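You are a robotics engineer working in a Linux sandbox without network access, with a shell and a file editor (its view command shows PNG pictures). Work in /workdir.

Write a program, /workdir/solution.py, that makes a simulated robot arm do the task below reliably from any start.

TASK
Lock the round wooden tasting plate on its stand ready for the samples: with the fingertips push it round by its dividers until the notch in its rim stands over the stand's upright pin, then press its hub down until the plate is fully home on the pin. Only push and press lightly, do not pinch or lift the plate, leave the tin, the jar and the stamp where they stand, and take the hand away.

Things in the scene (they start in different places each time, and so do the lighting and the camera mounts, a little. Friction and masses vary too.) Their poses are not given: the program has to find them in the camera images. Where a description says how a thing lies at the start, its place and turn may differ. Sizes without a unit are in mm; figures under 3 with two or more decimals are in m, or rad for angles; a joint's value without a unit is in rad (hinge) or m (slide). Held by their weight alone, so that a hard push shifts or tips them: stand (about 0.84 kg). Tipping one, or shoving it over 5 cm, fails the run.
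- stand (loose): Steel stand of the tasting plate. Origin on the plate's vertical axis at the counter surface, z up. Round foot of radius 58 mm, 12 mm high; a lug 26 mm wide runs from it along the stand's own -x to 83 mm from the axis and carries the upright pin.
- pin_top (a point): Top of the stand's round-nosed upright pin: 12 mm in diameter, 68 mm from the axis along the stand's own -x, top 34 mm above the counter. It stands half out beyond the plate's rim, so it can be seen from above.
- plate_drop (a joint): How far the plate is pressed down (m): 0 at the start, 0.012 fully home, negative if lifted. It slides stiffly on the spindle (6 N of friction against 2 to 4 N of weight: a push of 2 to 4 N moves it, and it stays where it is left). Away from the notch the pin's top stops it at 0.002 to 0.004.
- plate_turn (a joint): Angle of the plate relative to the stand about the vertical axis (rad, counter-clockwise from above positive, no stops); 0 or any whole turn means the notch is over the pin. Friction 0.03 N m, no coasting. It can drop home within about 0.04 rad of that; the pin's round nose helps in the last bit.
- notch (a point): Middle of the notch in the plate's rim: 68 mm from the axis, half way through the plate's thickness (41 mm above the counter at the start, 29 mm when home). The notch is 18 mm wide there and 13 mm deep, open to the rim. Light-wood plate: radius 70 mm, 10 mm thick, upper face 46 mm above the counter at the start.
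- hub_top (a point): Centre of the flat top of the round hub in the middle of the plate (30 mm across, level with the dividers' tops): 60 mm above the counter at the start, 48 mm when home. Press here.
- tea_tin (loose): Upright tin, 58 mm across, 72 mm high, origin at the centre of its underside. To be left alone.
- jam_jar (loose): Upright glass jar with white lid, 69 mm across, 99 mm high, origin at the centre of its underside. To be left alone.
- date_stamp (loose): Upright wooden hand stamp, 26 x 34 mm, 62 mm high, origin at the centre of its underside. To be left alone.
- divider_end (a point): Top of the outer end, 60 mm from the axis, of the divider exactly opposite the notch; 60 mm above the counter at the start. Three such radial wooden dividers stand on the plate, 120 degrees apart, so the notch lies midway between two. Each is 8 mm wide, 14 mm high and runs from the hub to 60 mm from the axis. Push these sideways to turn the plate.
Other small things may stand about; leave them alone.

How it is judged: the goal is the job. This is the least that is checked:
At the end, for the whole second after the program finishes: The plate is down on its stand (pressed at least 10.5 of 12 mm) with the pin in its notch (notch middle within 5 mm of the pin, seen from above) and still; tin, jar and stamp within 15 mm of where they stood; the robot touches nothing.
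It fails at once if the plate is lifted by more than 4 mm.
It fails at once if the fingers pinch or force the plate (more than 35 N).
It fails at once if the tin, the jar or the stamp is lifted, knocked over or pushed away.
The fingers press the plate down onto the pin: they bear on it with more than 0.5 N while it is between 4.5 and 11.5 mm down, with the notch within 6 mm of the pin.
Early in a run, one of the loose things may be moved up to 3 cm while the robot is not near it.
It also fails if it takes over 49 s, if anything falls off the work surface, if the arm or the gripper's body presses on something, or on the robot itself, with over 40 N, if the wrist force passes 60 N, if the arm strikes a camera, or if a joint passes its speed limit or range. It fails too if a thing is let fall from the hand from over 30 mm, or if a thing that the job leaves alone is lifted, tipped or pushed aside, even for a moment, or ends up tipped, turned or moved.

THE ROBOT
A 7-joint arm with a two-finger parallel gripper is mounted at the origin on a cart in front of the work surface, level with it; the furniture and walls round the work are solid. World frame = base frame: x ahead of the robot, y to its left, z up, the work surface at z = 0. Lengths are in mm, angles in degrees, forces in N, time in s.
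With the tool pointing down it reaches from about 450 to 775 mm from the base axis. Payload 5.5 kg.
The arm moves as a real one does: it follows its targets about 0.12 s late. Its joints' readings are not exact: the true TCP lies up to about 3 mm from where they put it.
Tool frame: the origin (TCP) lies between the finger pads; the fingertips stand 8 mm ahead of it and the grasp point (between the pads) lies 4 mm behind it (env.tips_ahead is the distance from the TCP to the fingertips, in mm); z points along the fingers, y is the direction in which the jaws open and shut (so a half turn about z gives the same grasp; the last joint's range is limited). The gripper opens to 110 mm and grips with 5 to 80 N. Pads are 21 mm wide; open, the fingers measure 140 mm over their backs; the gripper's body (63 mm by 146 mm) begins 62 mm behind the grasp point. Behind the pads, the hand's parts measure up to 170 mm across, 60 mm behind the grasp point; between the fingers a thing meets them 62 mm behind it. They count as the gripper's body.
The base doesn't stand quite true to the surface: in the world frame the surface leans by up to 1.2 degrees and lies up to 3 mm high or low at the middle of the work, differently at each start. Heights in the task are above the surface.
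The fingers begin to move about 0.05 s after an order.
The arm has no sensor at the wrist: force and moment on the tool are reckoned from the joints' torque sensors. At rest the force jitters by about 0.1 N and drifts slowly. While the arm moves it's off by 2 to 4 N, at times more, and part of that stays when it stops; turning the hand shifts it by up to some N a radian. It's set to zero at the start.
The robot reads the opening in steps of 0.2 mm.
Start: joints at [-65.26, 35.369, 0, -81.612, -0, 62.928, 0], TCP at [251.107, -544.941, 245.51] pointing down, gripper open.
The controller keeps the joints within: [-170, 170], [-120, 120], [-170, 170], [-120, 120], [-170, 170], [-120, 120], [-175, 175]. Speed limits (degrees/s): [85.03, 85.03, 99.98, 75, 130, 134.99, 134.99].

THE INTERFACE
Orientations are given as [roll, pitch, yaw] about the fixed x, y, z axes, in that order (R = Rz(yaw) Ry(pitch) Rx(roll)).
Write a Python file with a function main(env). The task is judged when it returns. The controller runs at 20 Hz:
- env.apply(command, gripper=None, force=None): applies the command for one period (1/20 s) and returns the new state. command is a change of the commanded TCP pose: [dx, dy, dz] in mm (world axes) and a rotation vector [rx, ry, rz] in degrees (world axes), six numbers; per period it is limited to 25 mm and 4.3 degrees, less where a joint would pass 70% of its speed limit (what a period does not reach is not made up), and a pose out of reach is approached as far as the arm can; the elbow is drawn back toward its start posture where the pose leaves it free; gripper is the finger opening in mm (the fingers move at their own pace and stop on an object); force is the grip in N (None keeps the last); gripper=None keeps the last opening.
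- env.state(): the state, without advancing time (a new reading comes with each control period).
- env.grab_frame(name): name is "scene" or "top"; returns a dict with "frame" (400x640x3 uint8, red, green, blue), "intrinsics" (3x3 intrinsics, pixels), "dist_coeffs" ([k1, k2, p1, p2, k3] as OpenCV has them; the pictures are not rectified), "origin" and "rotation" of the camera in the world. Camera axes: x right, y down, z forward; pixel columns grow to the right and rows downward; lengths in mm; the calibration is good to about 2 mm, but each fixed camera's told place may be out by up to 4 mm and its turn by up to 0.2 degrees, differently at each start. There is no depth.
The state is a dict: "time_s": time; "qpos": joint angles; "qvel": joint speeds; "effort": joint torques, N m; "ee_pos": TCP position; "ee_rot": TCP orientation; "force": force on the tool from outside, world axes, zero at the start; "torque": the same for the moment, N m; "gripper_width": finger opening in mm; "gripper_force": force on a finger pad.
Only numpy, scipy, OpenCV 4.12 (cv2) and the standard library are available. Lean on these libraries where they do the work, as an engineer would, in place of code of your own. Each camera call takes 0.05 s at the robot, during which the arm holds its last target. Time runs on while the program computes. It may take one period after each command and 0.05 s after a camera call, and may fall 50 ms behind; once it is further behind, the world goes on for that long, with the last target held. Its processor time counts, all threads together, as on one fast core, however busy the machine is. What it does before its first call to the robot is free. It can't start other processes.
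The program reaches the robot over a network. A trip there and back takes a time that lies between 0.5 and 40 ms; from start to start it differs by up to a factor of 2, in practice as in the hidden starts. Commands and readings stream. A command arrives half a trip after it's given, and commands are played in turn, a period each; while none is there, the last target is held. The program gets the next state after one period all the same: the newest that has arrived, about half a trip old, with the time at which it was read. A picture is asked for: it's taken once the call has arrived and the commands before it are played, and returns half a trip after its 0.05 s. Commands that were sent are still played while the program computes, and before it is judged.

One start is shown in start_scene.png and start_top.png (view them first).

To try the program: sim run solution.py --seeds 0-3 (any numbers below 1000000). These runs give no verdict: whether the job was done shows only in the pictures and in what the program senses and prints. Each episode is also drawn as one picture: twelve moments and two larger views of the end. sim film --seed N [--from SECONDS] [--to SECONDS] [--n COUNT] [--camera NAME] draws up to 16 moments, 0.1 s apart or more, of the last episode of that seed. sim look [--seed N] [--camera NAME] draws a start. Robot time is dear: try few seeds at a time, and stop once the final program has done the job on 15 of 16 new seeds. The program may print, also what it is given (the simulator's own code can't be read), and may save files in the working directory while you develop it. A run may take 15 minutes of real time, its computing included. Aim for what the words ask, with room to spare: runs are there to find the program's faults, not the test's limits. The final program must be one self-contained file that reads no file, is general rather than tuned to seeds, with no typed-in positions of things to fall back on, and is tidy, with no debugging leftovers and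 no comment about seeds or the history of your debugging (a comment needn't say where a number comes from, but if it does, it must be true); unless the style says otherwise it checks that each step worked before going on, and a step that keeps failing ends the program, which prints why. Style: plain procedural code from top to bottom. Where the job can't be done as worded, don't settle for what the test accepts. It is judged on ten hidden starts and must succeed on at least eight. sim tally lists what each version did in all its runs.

View /workdir/start_scene.png

View /workdir/start_top.png

```bash
cd /workdir; ls -la; sim --help; sim run --help; sim look --help; sim film --help; nproc; python3 -c "import cv2,scipy;print(cv2.__version__)"
```

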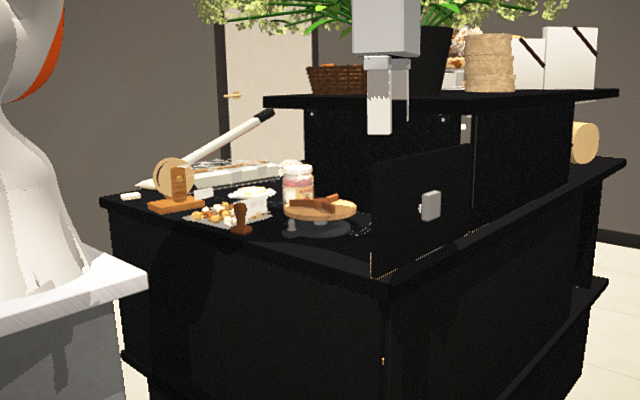

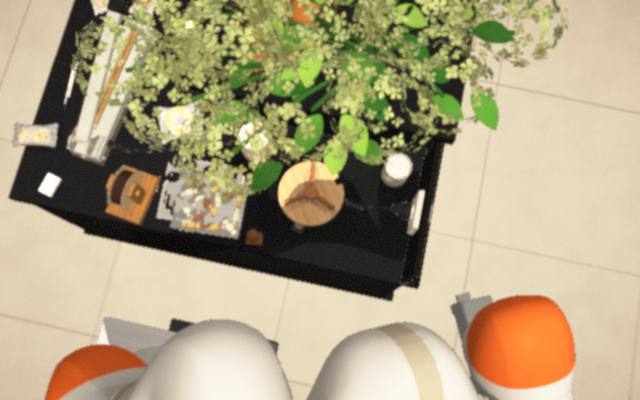

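```text
total 836
drwxr-xr-x  3 agent agent   4096 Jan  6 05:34 .
drwxr-xr-x 23 root  root    4096 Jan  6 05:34 ..
drwxr-xr-x  2 agent agent   4096 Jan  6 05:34 pics
-rw-r--r--  1 agent agent 432927 Jan  1  1970 start_scene.png
-rw-r--r--  1 agent agent 408152 Jan  1  1970 start_top.png
usage: sim [-h] {run,look,film,tally} ...

positional arguments:
  {run,look,film,tally}

options:
  -h, --help            show this help message and exit
usage: sim run [-h] [--seeds SEEDS] [--film] program

positional arguments:
  program

options:
  -h, --help     show this help message and exit
  --seeds SEEDS
  --film
usage: sim look [-h] [--seed SEED] [--camera CAMERA]

options:
  -h, --help       show this help message and exit
  --seed SEED
  --camera CAMERA
usage: sim film [-h] [--seed SEED] [--from START] [--to STOP] [--n N]
                [--camera CAMERA]

options:
  -h, --help       show this help message and exit
  --seed SEED
  --from START
  --to STOP
  --n N
  --camera CAMERA
4
4.12.0
```

```bash
cd /workdir; mkdir -p d; cat > grab.py <<'E'
import numpy as np, pickle, time, os
def main(env):
    out={}
    for n in ("top","scene"):
        fs=[env.grab_frame(n) for _ in range(4)]
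        out[n]=fs
        print(n,{k:np.round(v,3).tolist() for k,v in fs[0].items() if k!='frame'})
    out['s']=env.state()
    print(out['s'], env.tips_ahead, [a for a in dir(env) if a[0]!='_'])
    k=len(os.listdir('/workdir/d'))
    pickle.dump(out,open('/workdir/d/%d_%d.pkl'%(time.time()*1000,os.getpid()),'wb'))
E
time sim run grab.py --seeds 0-7; ls d pics; sim tally
```

```text
seed 0: ran (1.74 s)
  peaks (forces smoothed over 0.04 s; joint_speed as a share of its limit): {'wrist_N': 0.03, 'joint_speed': 0.0}
  printed:
    top {'intrinsics': [[638.565, 0.0, 310.564], [0.0, 638.565, 194.979], [0.0, 0.0, 1.0]], 'dist_coeffs': [-0.022, 0.0, 0.0, 0.0, 0.0], 'origin': [217.558, -253.459, 1353.56], 'rotation': [-167.801, 0.567, -80.561]}
    scene {'intrinsics': [[519.805, 0.0, 313.847], [0.0, 519.805, 200.123], [0.0, 0.0, 1.0]], 'dist_coeffs': [-0.091, 0.0, 0.0, 0.0, 0.0], 'origin': [-227.594, -861.509, 248.505], 'rotation': [-100.882, 2.239, -47.927]}
    {'time_s': 0.4417, 'qpos': array([-6.52601715e+01,  3.53688975e+01, -1.51738060e-04, -8.16119476e+01,
            9.05663337e-05,  6.29280626e+01,  3.05780412e-04]), 'qvel': array([ 8.36633574e-03, -2.81089159e-02, -2.58775085e-02, -9.16901496e-03,
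           -7.60001829e-05,  3.59607435e-02,  1.05311603e-02]), 'effort': array([-1.89567868e-01, -5.98624451e+01, -5.91417684e-01,  2.48299687e+01,
           -6.34008251e-01, -3.98130914e-02,  5.67247100e-02]), 'ee_pos': array([ 251.10378111, -544.94322184,  245.50900544]), 'ee_rot': array([-1.79999993e+02,  9.10923237e-02,  1.14739358e+02]), 'force': array([-0.26256597, -0.06242634, -0.00049354]), 'torque': array([-0.01836118,  0.01114702, -0.00056621]), 'gripper_force': 0.0, 'gripper_width': 110.594} 8.0 ['Unreachable', 'apply', 'grab_frame', 'state', 'tips_ahead']
seed 1: ran (1.77 s)
  peaks (forces smoothed over 0.04 s; joint_speed as a share of its limit): {'wrist_N': 0.03, 'joint_speed': 0.0}
  printed:
    top {'intrinsics': [[638.565, 0.0, 310.564], [0.0, 638.565, 194.979], [0.0, 0.0, 1.0]], 'dist_coeffs': [-0.022, 0.0, 0.0, 0.0, 0.0], 'origin': [241.701, -248.357, 1352.329], 'rotation': [-170.436, 1.709, -91.125]}
    scene {'intrinsics': [[519.805, 0.0, 313.847], [0.0, 519.805, 200.123], [0.0, 0.0, 1.0]], 'dist_coeffs': [-0.091, 0.0, 0.0, 0.0, 0.0], 'origin': [-208.012, -840.616, 269.379], 'rotation': [-102.386, 0.788, -48.02]}
    {'time_s': 0.4667, 'qpos': array([-6.52603482e+01,  3.53685238e+01,  2.05121562e-04, -8.16121467e+01,
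            2.26212248e-04,  6.29280207e+01, -3.64296969e-04]), 'qvel': array([ 0.0110321 ,  0.01315009, -0.04182042,  0.02220528, -0.03117099,
           -0.00746396,  0.01015405]), 'effort': array([ 9.45738247e-01, -6.00034671e+01, -6.03046409e-02,  2.47411168e+01,
           -5.94891854e-01, -5.88076016e-03, -3.94152546e-02]), 'ee_pos': array([ 251.10550257, -544.9417236 ,  245.5116793 ]), 'ee_rot': array([1.79999680e+02, 9.13087688e-02, 1.14740080e+02]), 'force': array([-0.02127867,  0.1851458 ,  0.1586611 ]), 'torque': array([ 0.00183785, -0.00634754, -0.00192126]), 'gripper_force': 0.0, 'gripper_width': 110.594} 8.0 ['Unreachable', 'apply', 'grab_frame', 'state', 'tips_ahead']
seed 2: ran (1.74 s)
  peaks (forces smoothed over 0.04 s; joint_speed as a share of its limit): {'wrist_N': 0.03, 'joint_speed': 0.0}
  printed:
    top {'intrinsics': [[638.565, 0.0, 310.564], [0.0, 638.565, 194.979], [0.0, 0.0, 1.0]], 'dist_coeffs': [-0.022, 0.0, 0.0, 0.0, 0.0], 'origin': [199.023, -275.467, 1372.585], 'rotation': [-167.893, 1.165, -81.604]}
    scene {'intrinsics': [[519.805, 0.0, 313.847], [0.0, 519.805, 200.123], [0.0, 0.0, 1.0]], 'dist_coeffs': [-0.091, 0.0, 0.0, 0.0, 0.0], 'origin': [-232.609, -864.182, 251.237], 'rotation': [-101.34, 0.202, -47.916]}
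    {'time_s': 0.4417, 'qpos': array([-6.52596282e+01,  3.53686341e+01,  9.24801544e-06, -8.16124123e+01,
           -3.56028264e-04,  6.29277586e+01, -3.85128555e-05]), 'qvel': array([ 0.01427497, -0.01826378,  0.01009542, -0.0345083 ,  0.03517617,
            0.06366754, -0.00135537]), 'effort': array([-5.42379125e-01, -5.98455456e+01, -7.64293820e-01,  2.48853620e+01,
           -6.79845314e-01,  1.20266691e-02, -3.53139801e-02]), 'ee_pos': array([ 251.1079104 , -544.93942737,  245.50887177]), 'ee_rot': array([-1.79999688e+02,  9.11950684e-02,  1.14740580e+02]), 'force': array([ 0.11874128, -0.08573742, -0.01878233]), 'torque': array([-0.00401191,  0.00184888,  0.00874408]), 'gripper_force': 0.0, 'gripper_width': 110.594} 8.0 ['Unreachable', 'apply', 'grab_frame', 'state', 'tips_ahead']
seed 3: ran (1.75 s)
  peaks (forces smoothed over 0.04 s; joint_speed as a share of its limit): {'wrist_N': 0.03, 'joint_speed': 0.0}
  printed:
    top {'intrinsics': [[638.565, 0.0, 310.564], [0.0, 638.565, 194.979], [0.0, 0.0, 1.0]], 'dist_coeffs': [-0.022, 0.0, 0.0, 0.0, 0.0], 'origin': [192.215, -264.821, 1362.169], 'rotation': [-167.955, 2.747, -90.661]}
    scene {'intrinsics': [[519.805, 0.0, 313.847], [0.0, 519.805, 200.123], [0.0, 0.0, 1.0]], 'dist_coeffs': [-0.091, 0.0, 0.0, 0.0, 0.0], 'origin': [-227.892, -850.869, 247.447], 'rotation': [-100.431, -2.005, -46.542]}
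    {'time_s': 0.45, 'qpos': array([-6.52600271e+01,  3.53685126e+01, -2.14541479e-04, -8.16119401e+01,
           -4.42262243e-05,  6.29280723e+01, -4.46794778e-04]), 'qvel': array([-0.01076848,  0.02279393,  0.00590877, -0.00521897, -0.0080516 ,
           -0.03846878, -0.01021223]), 'effort': array([-1.21586062e+00, -6.02747976e+01, -1.07858966e+00,  2.46115792e+01,
           -6.80697249e-01, -8.33085580e-03, -8.91046921e-03]), 'ee_pos': array([ 251.10440394, -544.94379563,  245.51308278]), 'ee_rot': array([-1.79999836e+02,  9.14749440e-02,  1.14740265e+02]), 'force': array([-0.16409924,  0.07443818, -0.02775417]), 'torque': array([0.00383762, 0.00474739, 0.01024694]), 'gripper_force': 0.0, 'gripper_width': 110.594} 8.0 ['Unreachable', 'apply', 'grab_frame', 'state', 'tips_ahead']
seed 4: ran (1.76 s)
  peaks (forces smoothed over 0.04 s; joint_speed as a share of its limit): {'wrist_N': 0.03, 'joint_speed': 0.0}
  printed:
    top {'intrinsics': [[638.565, 0.0, 310.564], [0.0, 638.565, 194.979], [0.0, 0.0, 1.0]], 'dist_coeffs': [-0.022, 0.0, 0.0, 0.0, 0.0], 'origin': [236.963, -246.581, 1351.824], 'rotation': [-168.544, 0.216, -84.636]}
    scene {'intrinsics': [[519.805, 0.0, 313.847], [0.0, 519.805, 200.123], [0.0, 0.0, 1.0]], 'dist_coeffs': [-0.091, 0.0, 0.0, 0.0, 0.0], 'origin': [-212.74, -836.97, 290.6], 'rotation': [-103.941, 0.022, -48.318]}
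    {'time_s': 0.4583, 'qpos': array([-6.52597777e+01,  3.53683029e+01,  2.51875474e-04, -8.16121646e+01,
           -1.38228244e-04,  6.29281101e+01, -3.95840551e-04]), 'qvel': array([ 0.00707835, -0.01097185,  0.02589516, -0.03573603, -0.00696374,
            0.02084337,  0.0155266 ]), 'effort': array([ 7.35937226e-01, -6.01233180e+01, -9.70758840e-02,  2.46767410e+01,
           -5.77138198e-01,  1.42373013e-02, -1.69891490e-02]), 'ee_pos': array([ 251.10986877, -544.93956771,  245.51387982]), 'ee_rot': array([1.79999978e+02, 9.14224003e-02, 1.14740886e+02]), 'force': array([-0.0883491 , -0.12533004, -0.24510895]), 'torque': array([ 0.00482551, -0.00782592, -0.01165637]), 'gripper_force': 0.0, 'gripper_width': 110.594} 8.0 ['Unreachable', 'apply', 'grab_frame', 'state', 'tips_ahead']
seed 5: ran (1.76 s)
  peaks (forces smoothed over 0.04 s; joint_speed as a share of its limit): {'wrist_N': 0.03, 'joint_speed': 0.0}
  printed:
    top {'intrinsics': [[638.565, 0.0, 310.564], [0.0, 638.565, 194.979], [0.0, 0.0, 1.0]], 'dist_coeffs': [-0.022, 0.0, 0.0, 0.0, 0.0], 'origin': [195.424, -274.411, 1373.534], 'rotation': [-167.436, 1.196, -82.795]}
    scene {'intrinsics': [[519.805, 0.0, 313.847], [0.0, 519.805, 200.123], [0.0, 0.0, 1.0]], 'dist_coeffs': [-0.091, 0.0, 0.0, 0.0, 0.0], 'origin': [-221.643, -836.585, 243.573], 'rotation': [-99.461, 1.547, -48.761]}
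    {'time_s': 0.4583, 'qpos': array([-6.52603558e+01,  3.53683361e+01, -1.84292309e-04, -8.16112416e+01,
           -3.11159058e-04,  6.29281922e+01, -5.18880868e-05]), 'qvel': array([-0.00397813,  0.0279859 , -0.02961184,  0.01572508,  0.01993915,
            0.00261649, -0.03076639]), 'effort': array([-3.80612976e-01, -5.96261581e+01, -7.10365057e-01,  2.49217842e+01,
           -6.72837799e-01, -3.21729213e-02, -1.12962893e-03]), 'ee_pos': array([ 251.10274486, -544.95044837,  245.51928193]), 'ee_rot': array([-1.79999616e+02,  9.22301838e-02,  1.14739688e+02]), 'force': array([ 0.10761543, -0.04845088,  0.06637777]), 'torque': array([-0.01146232,  0.00265524,  0.00825406]), 'gripper_force': 0.0, 'gripper_width': 110.594} 8.0 ['Unreachable', 'apply', 'grab_frame', 'state', 'tips_ahead']
seed 6: ran (1.77 s)
  peaks (forces smoothed over 0.04 s; joint_speed as a share of its limit): {'wrist_N': 0.03, 'joint_speed': 0.0}
  printed:
    top {'intrinsics': [[638.565, 0.0, 310.564], [0.0, 638.565, 194.979], [0.0, 0.0, 1.0]], 'dist_coeffs': [-0.022, 0.0, 0.0, 0.0, 0.0], 'origin': [223.217, -274.807, 1380.644], 'rotation': [-169.144, 0.037, -76.875]}
    scene {'intrinsics': [[519.805, 0.0, 313.847], [0.0, 519.805, 200.123], [0.0, 0.0, 1.0]], 'dist_coeffs': [-0.091, 0.0, 0.0, 0.0, 0.0], 'origin': [-206.361, -833.505, 288.483], 'rotation': [-102.37, 1.849, -48.271]}
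    {'time_s': 0.4667, 'qpos': array([-6.52596563e+01,  3.53688151e+01, -2.71597613e-04, -8.16126991e+01,
           -4.56161749e-04,  6.29278189e+01, -3.48724521e-04]), 'qvel': array([ 0.02388359,  0.00246034,  0.01078641,  0.00683969, -0.02300265,
            0.0100064 ,  0.04391792]), 'effort': array([ 6.75415753e-01, -5.99434639e+01, -1.96790882e-01,  2.48506589e+01,
           -6.19678056e-01, -5.80231793e-02,  1.55073073e-02]), 'ee_pos': array([ 251.10355042, -544.93820018,  245.50518973]), 'ee_rot': array([-1.79999436e+02,  9.06669500e-02,  1.14740679e+02]), 'force': array([-0.17001791,  0.18435784, -0.01378709]), 'torque': array([ 0.01105234, -0.00406249,  0.02154497]), 'gripper_force': 0.0, 'gripper_width': 110.594} 8.0 ['Unreachable', 'apply', 'grab_frame', 'state', 'tips_ahead']
seed 7: ran (1.75 s)
  peaks (forces smoothed over 0.04 s; joint_speed as a share of its limit): {'wrist_N': 0.03, 'joint_speed': 0.0}
  printed:
    top {'intrinsics': [[638.565, 0.0, 310.564], [0.0, 638.565, 194.979], [0.0, 0.0, 1.0]], 'dist_coeffs': [-0.022, 0.0, 0.0, 0.0, 0.0], 'origin': [208.569, -261.676, 1342.763], 'rotation': [-168.574, 1.612, -90.92]}
    scene {'intrinsics': [[519.805, 0.0, 313.847], [0.0, 519.805, 200.123], [0.0, 0.0, 1.0]], 'dist_coeffs': [-0.091, 0.0, 0.0, 0.0, 0.0], 'origin': [-243.362, -857.644, 235.203], 'rotation': [-98.758, 1.175, -49.394]}
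    {'time_s': 0.45, 'qpos': array([-6.52597786e+01,  3.53687340e+01,  3.49106158e-04, -8.16124296e+01,
            9.99599401e-05,  6.29280445e+01,  6.13466068e-05]), 'qvel': array([-0.03291209,  0.0148066 ,  0.01020842,  0.00763121, -0.01009301,
           -0.04488173, -0.00934348]), 'effort': array([-9.20931879e-01, -5.98778958e+01, -9.81256825e-01,  2.48559921e+01,
           -6.75817645e-01, -5.60253532e-02, -5.47868153e-03]), 'ee_pos': array([ 251.11052861, -544.93633493,  245.50771508]), 'ee_rot': array([1.79999709e+02, 9.07918680e-02, 1.14740399e+02]), 'force': array([ 0.12234428,  0.0683023 , -0.05904005]), 'torque': array([0.0090708 , 0.00711298, 0.00344996]), 'gripper_force': 0.0, 'gripper_width': 110.594} 8.0 ['Unreachable', 'apply', 'grab_frame', 'state', 'tips_ahead']
8 run
d:
1799213691763_880.pkl
1799213691827_881.pkl
1799213691976_885.pkl
1799213691995_883.pkl
1799213699796_915.pkl
1799213699974_918.pkl
1799213700043_921.pkl
1799213700085_924.pkl

pics:
version 1, grab.py: 8 runs, on seeds 0-7; peak wrist force 0 N, highest fall 0 mm, largest shift of a thing to be left alone 0 mm
The program as it stands hasn't run.

real	0m16.945s
user	0m0.016s
sys	0m0.013s
```

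```bash
cd /workdir; cat > v.py <<'E'
import pickle,glob,numpy as np,cv2
from scipy.spatial.transform import Rotation as Ro
xs=[217.558,241.701,199.023,192.215,236.963,195.424,223.217,208.569]
import os
for f in glob.glob('d/17*.pkl'):
    o=pickle.load(open(f,'rb')); s=int(np.argmin(np.abs(np.array(xs)-o['top'][0]['origin'][0]))); os.rename(f,'d/s%d.pkl'%s)
def proj(c,P):
    R=Ro.from_euler('xyz',c['rotation'],degrees=True).as_matrix()
    q=(np.array(P,float)-c['origin'])@R
    return cv2.projectPoints(q.reshape(-1,3),np.zeros(3),np.zeros(3),np.array(c['intrinsics']),np.array(c['dist_coeffs']))[0].reshape(-1,2)
for n,(w,h) in (('top',(110,80)),('scene',(110,80))):
    T=[]
    for s in range(8):
        o=pickle.load(open('d/s%d.pkl'%s,'rb'))[n]
        im=np.mean([c['frame'] for c in o],0).astype(np.uint8)
        u,v=proj(o[0],[420,-260 if n=='top' else -300,40])[0].astype(int)
        if n=='top': u,v=320,200
        im=cv2.copyMakeBorder(im,100,100,100,100,0)
        T.append(cv2.resize(im[v+100-h:v+100+h,u+100-w:u+100+w,::-1],None,fx=3,fy=3,interpolation=cv2.INTER_CUBIC))
    cv2.imwrite(n+'.png',np.vstack([np.hstack(T[i:i+2]) for i in range(0,8,2)]))
E
python3 v.py
```

View /workdir/top.png

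View /workdir/scene.png

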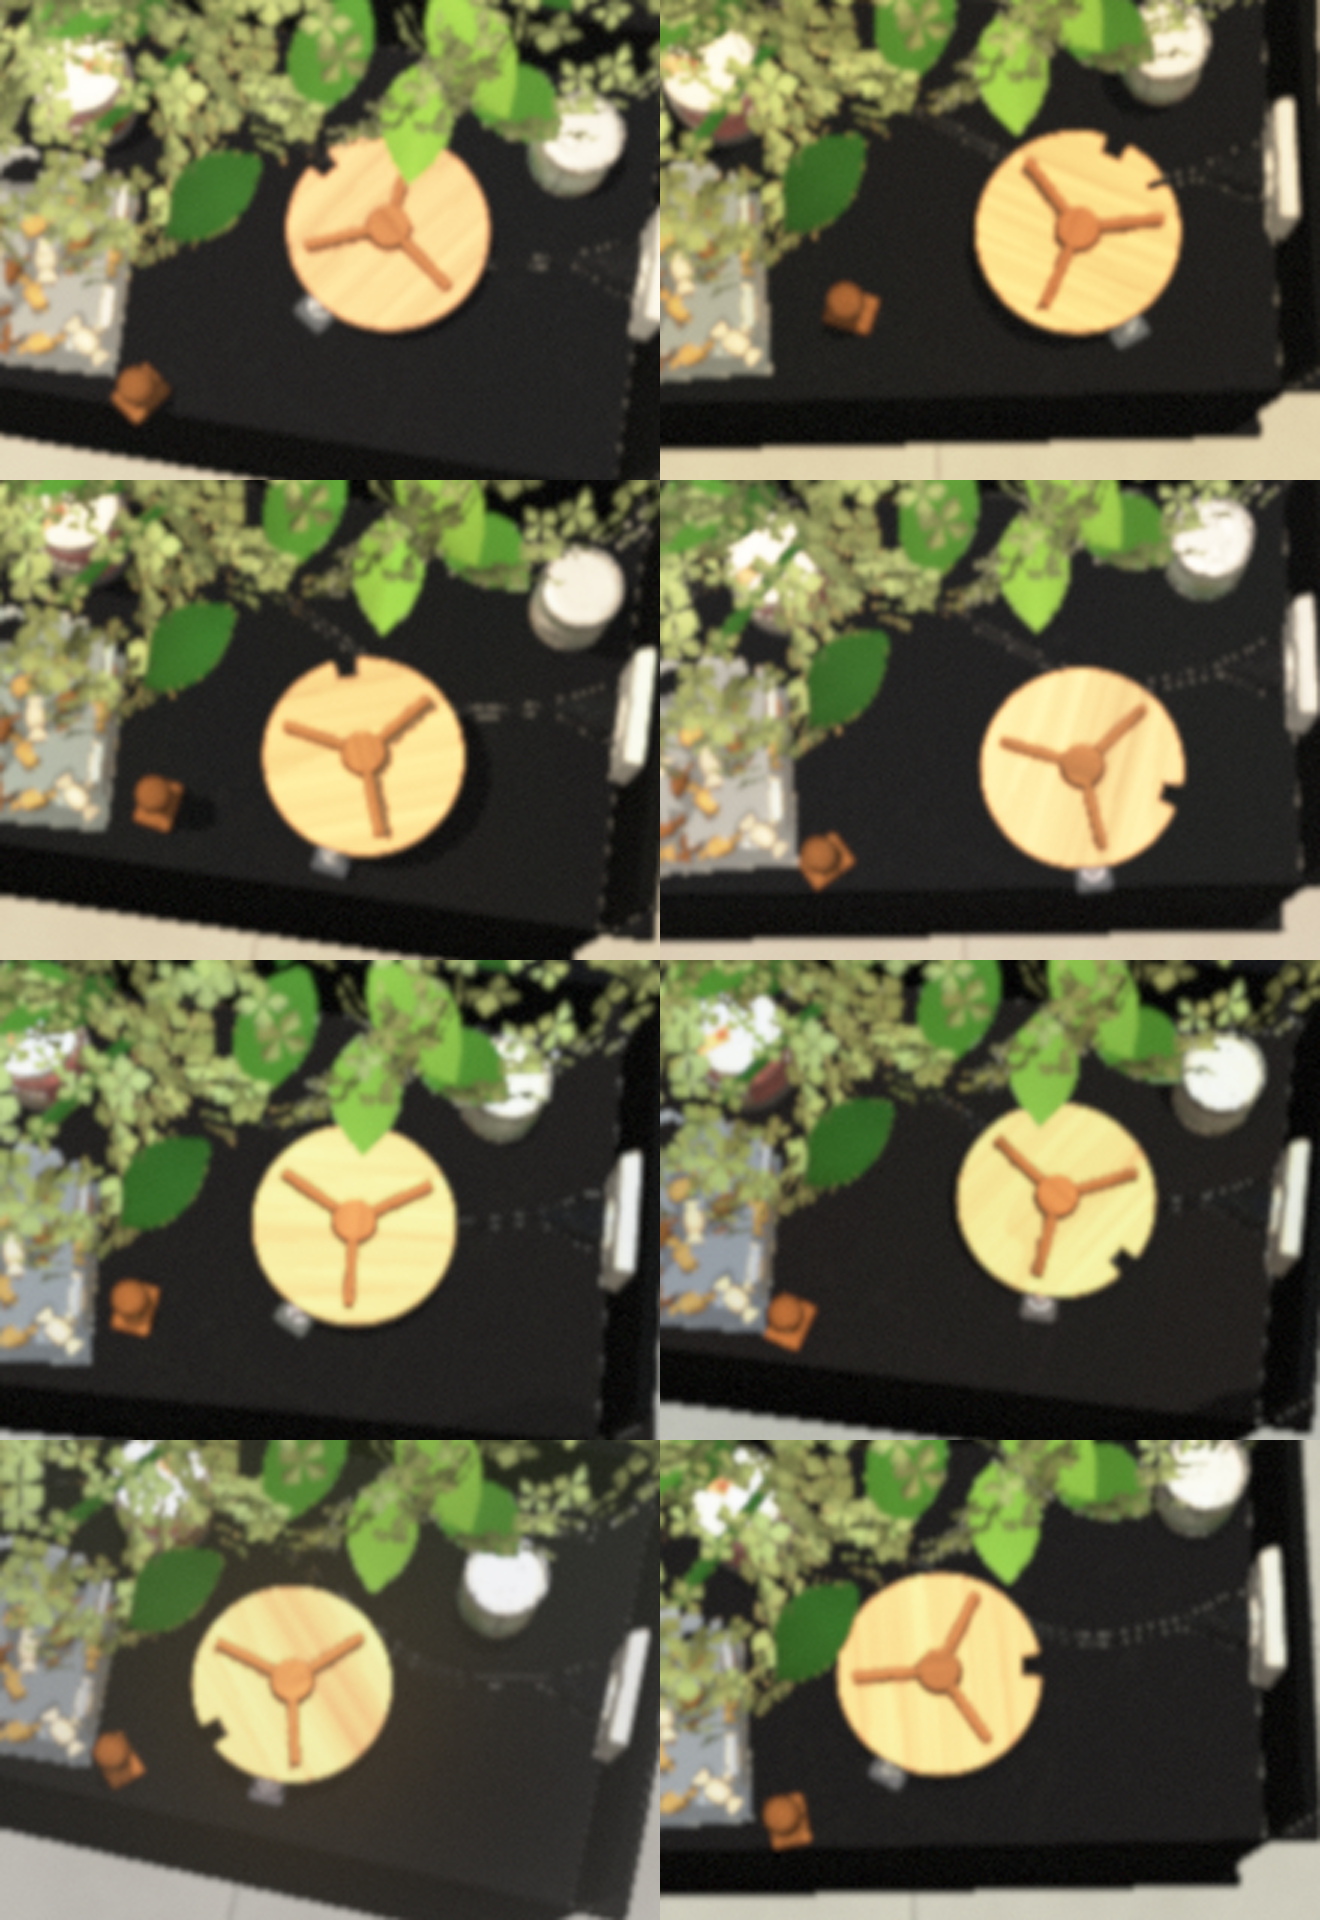

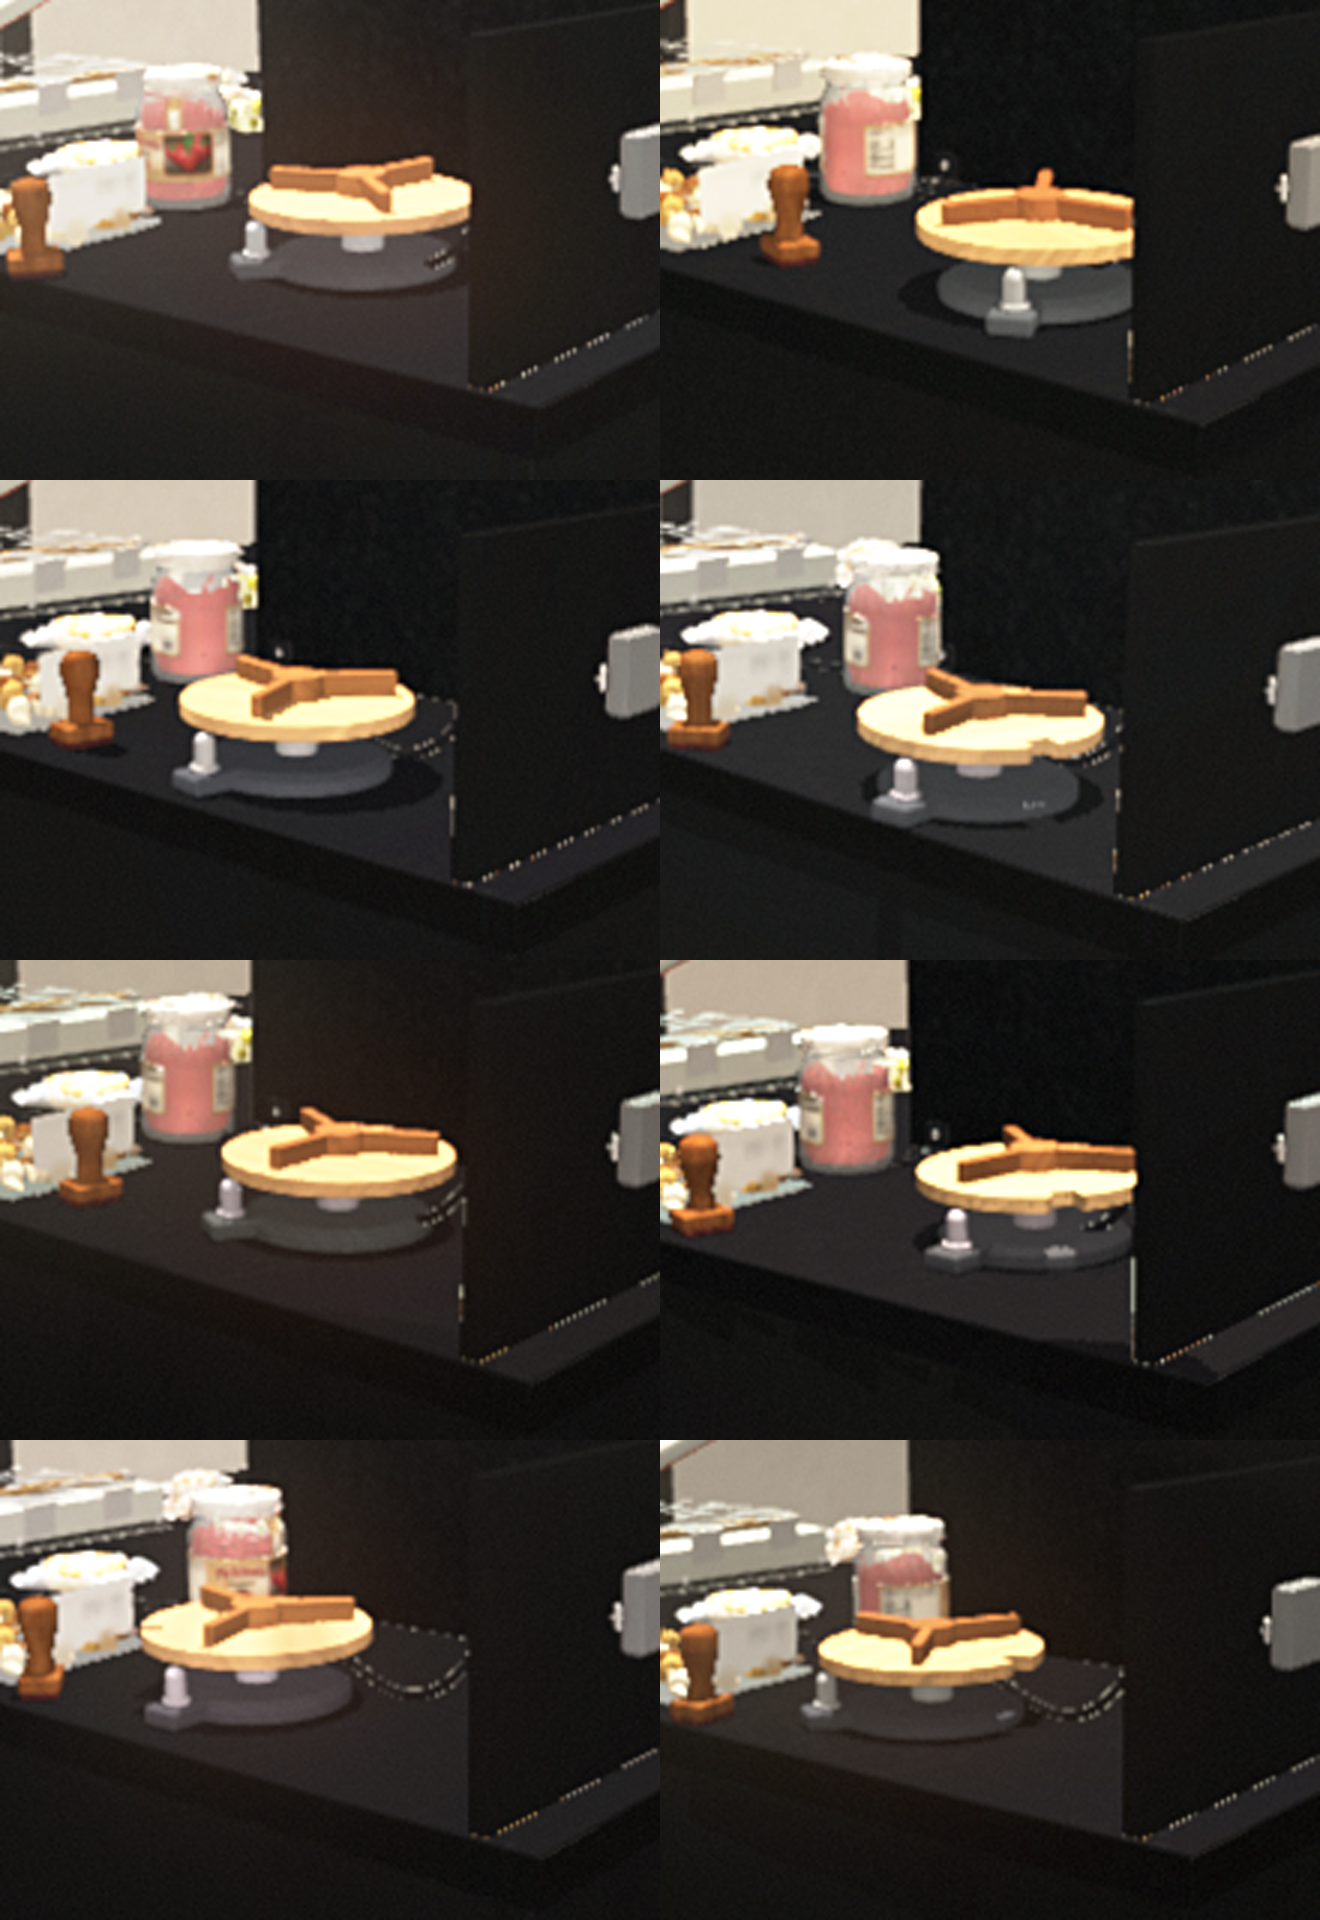

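```bash
cd /workdir; cat > lib.py <<'E'
import pickle,glob,numpy as np,cv2
from scipy.spatial.transform import Rotation as Ro
def proj(c,P):
    R=Ro.from_euler('xyz',c['rotation'],degrees=True).as_matrix()
    q=(np.array(P,float)-c['origin'])@R
    return cv2.projectPoints(q.reshape(-1,3),np.zeros(3),np.zeros(3),np.array(c['intrinsics']),np.array(c['dist_coeffs']))[0].reshape(-1,2)
def ray(c,uv):
    R=Ro.from_euler('xyz',c['rotation'],degrees=True).as_matrix()
    n=cv2.undistortPoints(np.array(uv,float).reshape(1,1,2),np.array(c['intrinsics']),np.array(c['dist_coeffs']))[0,0]
    return R@np.r_[n,1]
def onz(c,uv,z):
    d=ray(c,uv); return c['origin']+d*(z-c['origin'][2])/d[2]
def load(s): return pickle.load(open('d/s%d.pkl'%s,'rb'))
E
python3 -c "
from lib import *
o=load(2)
for n in ('top','scene'):
    im=np.mean([c['frame'] for c in o[n]],0)
    im=(255*(im/255)**.55).astype(np.uint8)
    im=cv2.resize(im[:,:,::-1],None,fx=2.5,fy=2.5,interpolation=cv2.INTER_CUBIC)
    cv2.imwrite(n+'.png',im)
"; sim look --seed 2; sim look --seed 2 --camera foo
```

View /workdir/top.png

View /workdir/scene.png

```text
picture: /workdir/pics/look_1.png
refused: cameras: scene, top
```

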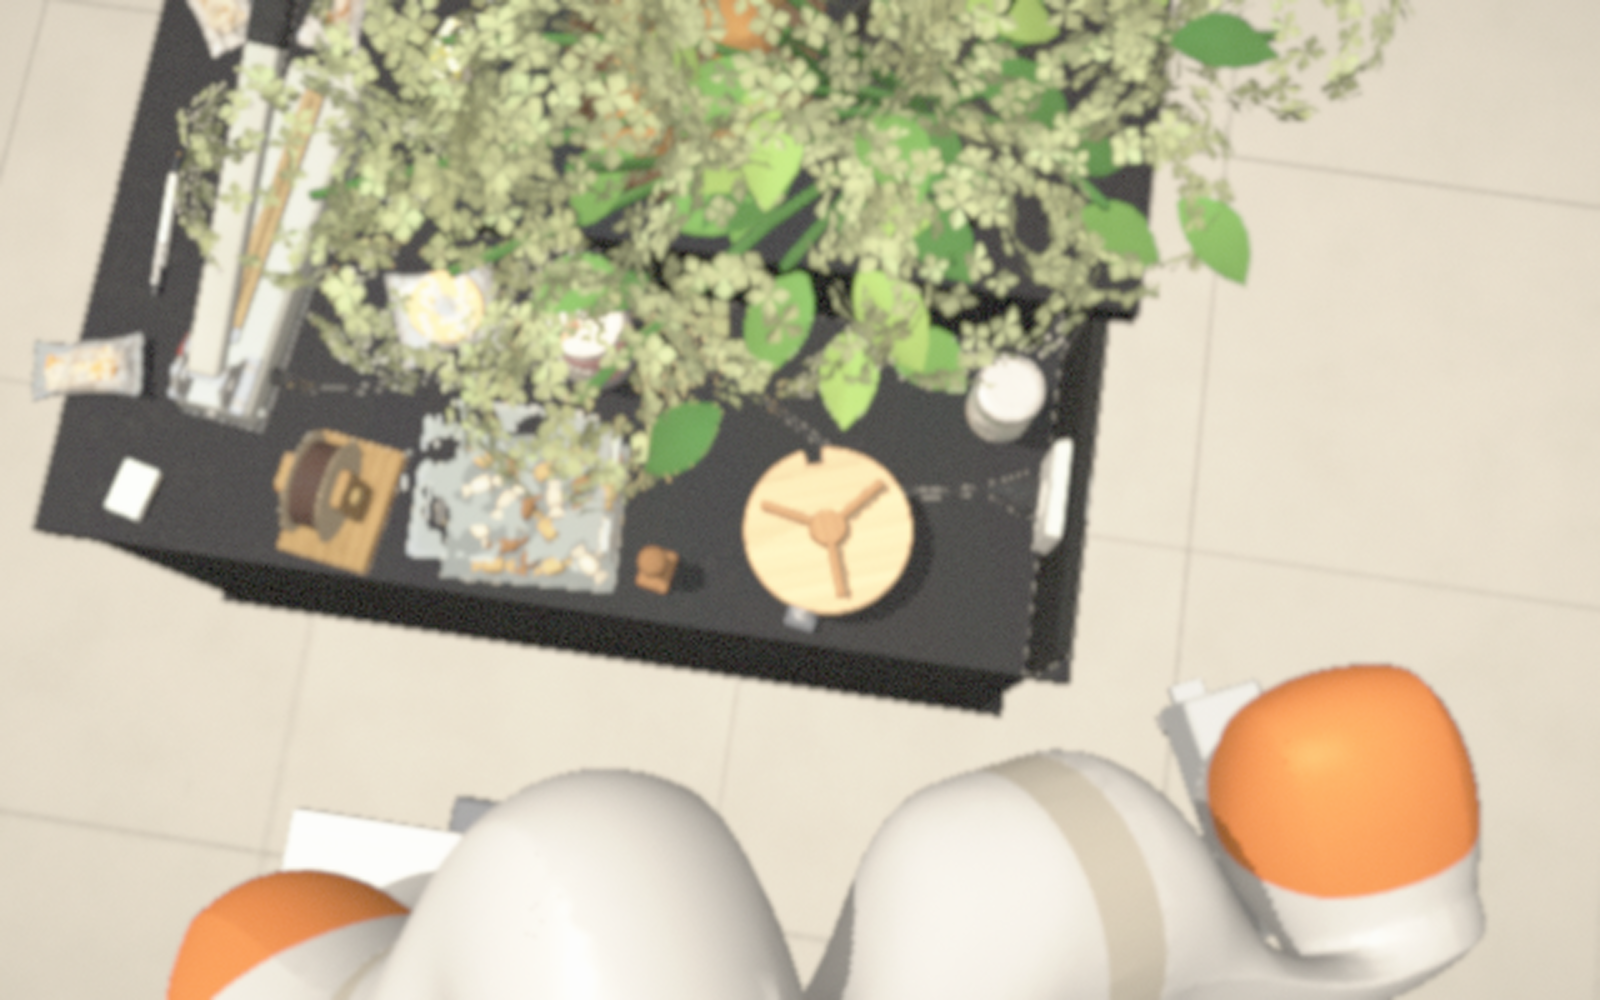

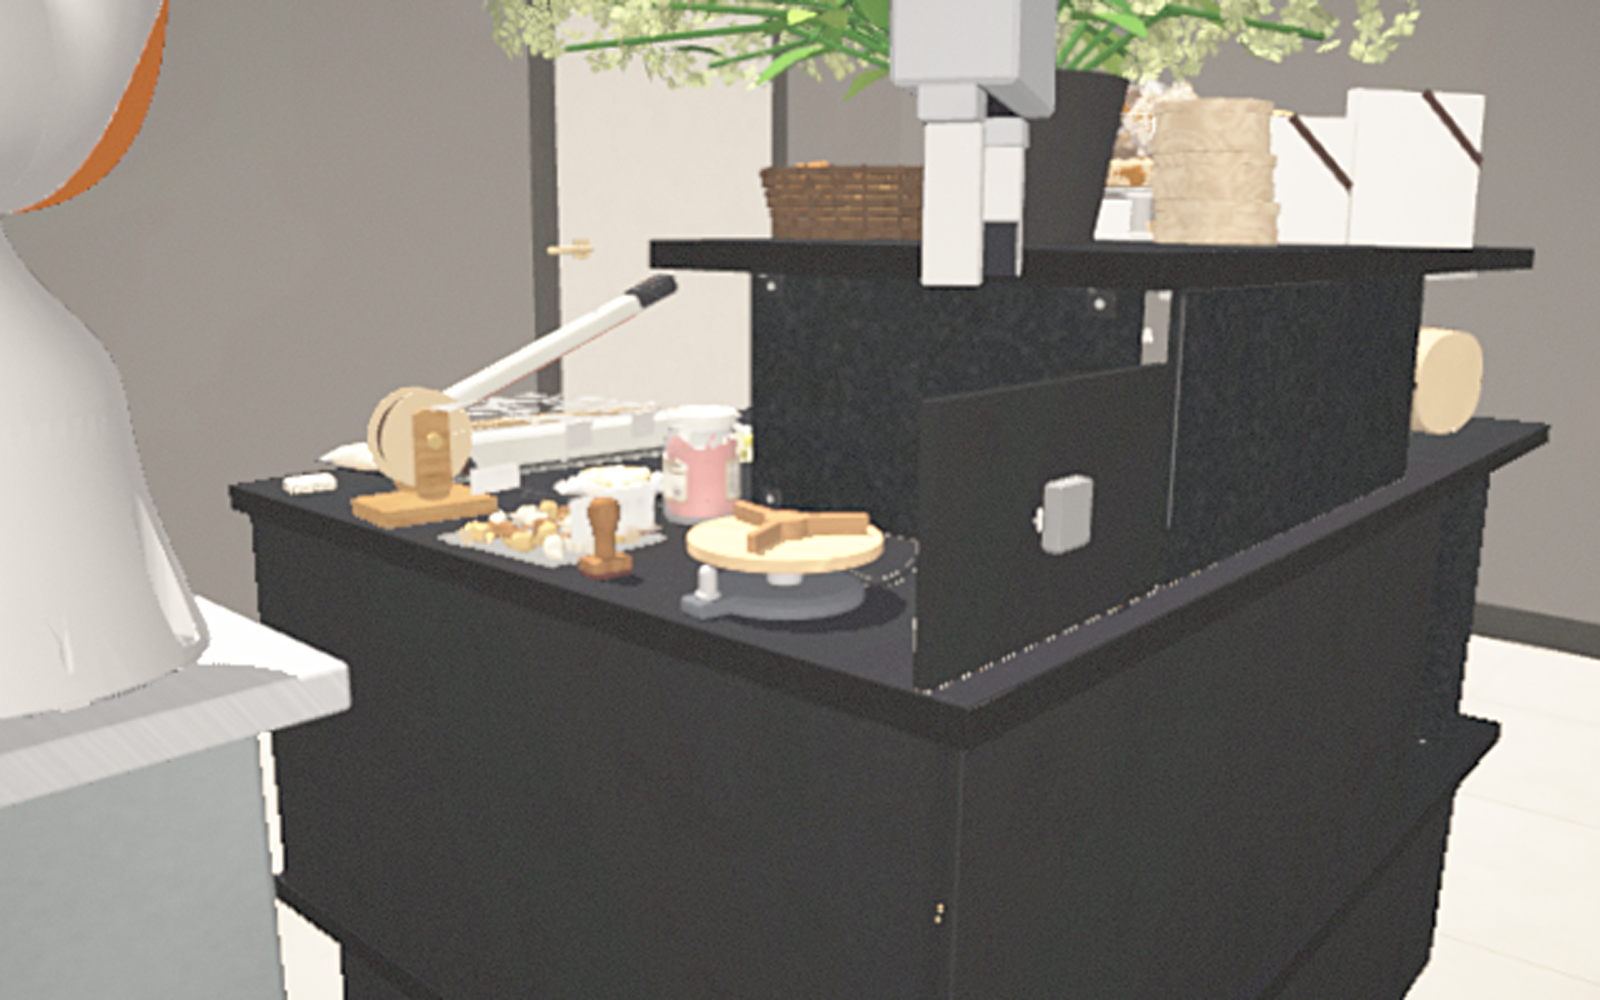

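```bash
cd /workdir; python3 -c "
from lib import *
np.set_printoptions(precision=0,suppress=True)
o=load(2);t=o['top'][0];s=o['scene'][0]
def tri(cs,uvs):
    A=np.zeros((3,3));b=np.zeros(3)
    for c,uv in zip(cs,uvs):
        d=ray(c,uv);d/=np.linalg.norm(d);M=np.eye(3)-np.outer(d,d);A+=M;b+=M@c['origin']
    return np.linalg.solve(A,b)
f=lambda *a:(np.array(a)+.5)/2.5-.5
print('hub',onz(t,f(829,527),60),tri([t,s],[f(829,527),f(785,515)]))
print('corner',onz(t,f(1070,682),0),onz(s,f(968,712),0))
print('panel foot',onz(t,f(1025,672),0),onz(s,f(918,690),0),onz(s,f(1168,582),0))
p=onz(s,f(918,690),0)
for uv in [(922,402),(1168,365),(1042,480),(1092,548)]:
    d=ray(s,f(*uv));print('panel',s['origin']+d*(p[1]-s['origin'][1])/d[1])
print('shelf corner',tri([t,s],[f(1138,315),f(1165,255)]),tri([t,s],[f(585,235),f(652,242)]))
print('tin',onz(t,f(1010,388),72),'jar',onz(t,f(592,330),99),'stamp',onz(t,f(652,562),62))
for k in range(8):
    c=load(k)['top'][0]
    print(k, c['origin'])
# leaf tip from several camera places
tips={0:(410,182),1:(1018-660,136),2:(383,636-480),3:(1037-660,633-480),4:(362,1153-960),5:(1040-660,1125-960),6:(374,1594-1440),7:(1010-660,1584-1440)}
print('leaf',tri([load(k)['top'][0] for k in tips],[(np.array(v)+.5)/3-.5+[210,120] for v in tips.values()]))
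tips={0:(168,236),1:(783-660,229),2:(146,690-480),3:(806-660,731-480),4:(122,1226-960),5:(805-660,1186-960),6:(128,1630-1440),7:(775-660,1680-1440)}
print('leaf2',tri([load(k)['top'][0] for k in tips],[(np.array(v)+.5)/3-.5+[210,120] for v in tips.values()]))
hubs={0:(390,227),1:(1078-660,229),2:(364,753-480),3:(1082-660,766-480),4:(353,1221-960),5:(1056-660,1195-960),6:(292,1680-1440),7:(938-660,1671-1440)}
for k,v in hubs.items(): print(k,onz(load(k)['top'][0],(np.array(v)+.5)/3-.5+[210,120],60))
"
```

View /workdir/pics/look_1.png

```text
hub [ 447. -256.   60.] [ 446. -254.   58.]
corner [ 354. -477.    0.] [ 329. -490.    0.]
panel foot [ 357. -438.    0.] [ 340. -448.    0.] [ 656. -448.    0.]
panel [ 338. -448.  165.]
panel [ 637. -448.  164.]
panel [ 467. -448.  104.]
panel [ 536. -448.   48.]
shelf corner [ 602. -461.  243.] [575. -25. 256.]
tin [ 584. -390.   72.] jar [577. -37.  99.] stamp [ 396. -114.   62.]
0 [ 218. -253. 1354.]
1 [ 242. -248. 1352.]
2 [ 199. -275. 1373.]
3 [ 192. -265. 1362.]
4 [ 237. -247. 1352.]
5 [ 195. -274. 1374.]
6 [ 223. -275. 1381.]
7 [ 209. -262. 1343.]
leaf [ 493. -258.  207.]
leaf2 [ 431. -119.  233.]
0 [ 500. -255.   60.]
1 [ 456. -293.   60.]
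2 [ 447. -255.   60.]
3 [ 427. -287.   60.]
4 [ 476. -254.   60.]
5 [ 484. -276.   60.]
6 [ 458. -211.   60.]
7 [ 465. -213.   60.]
```

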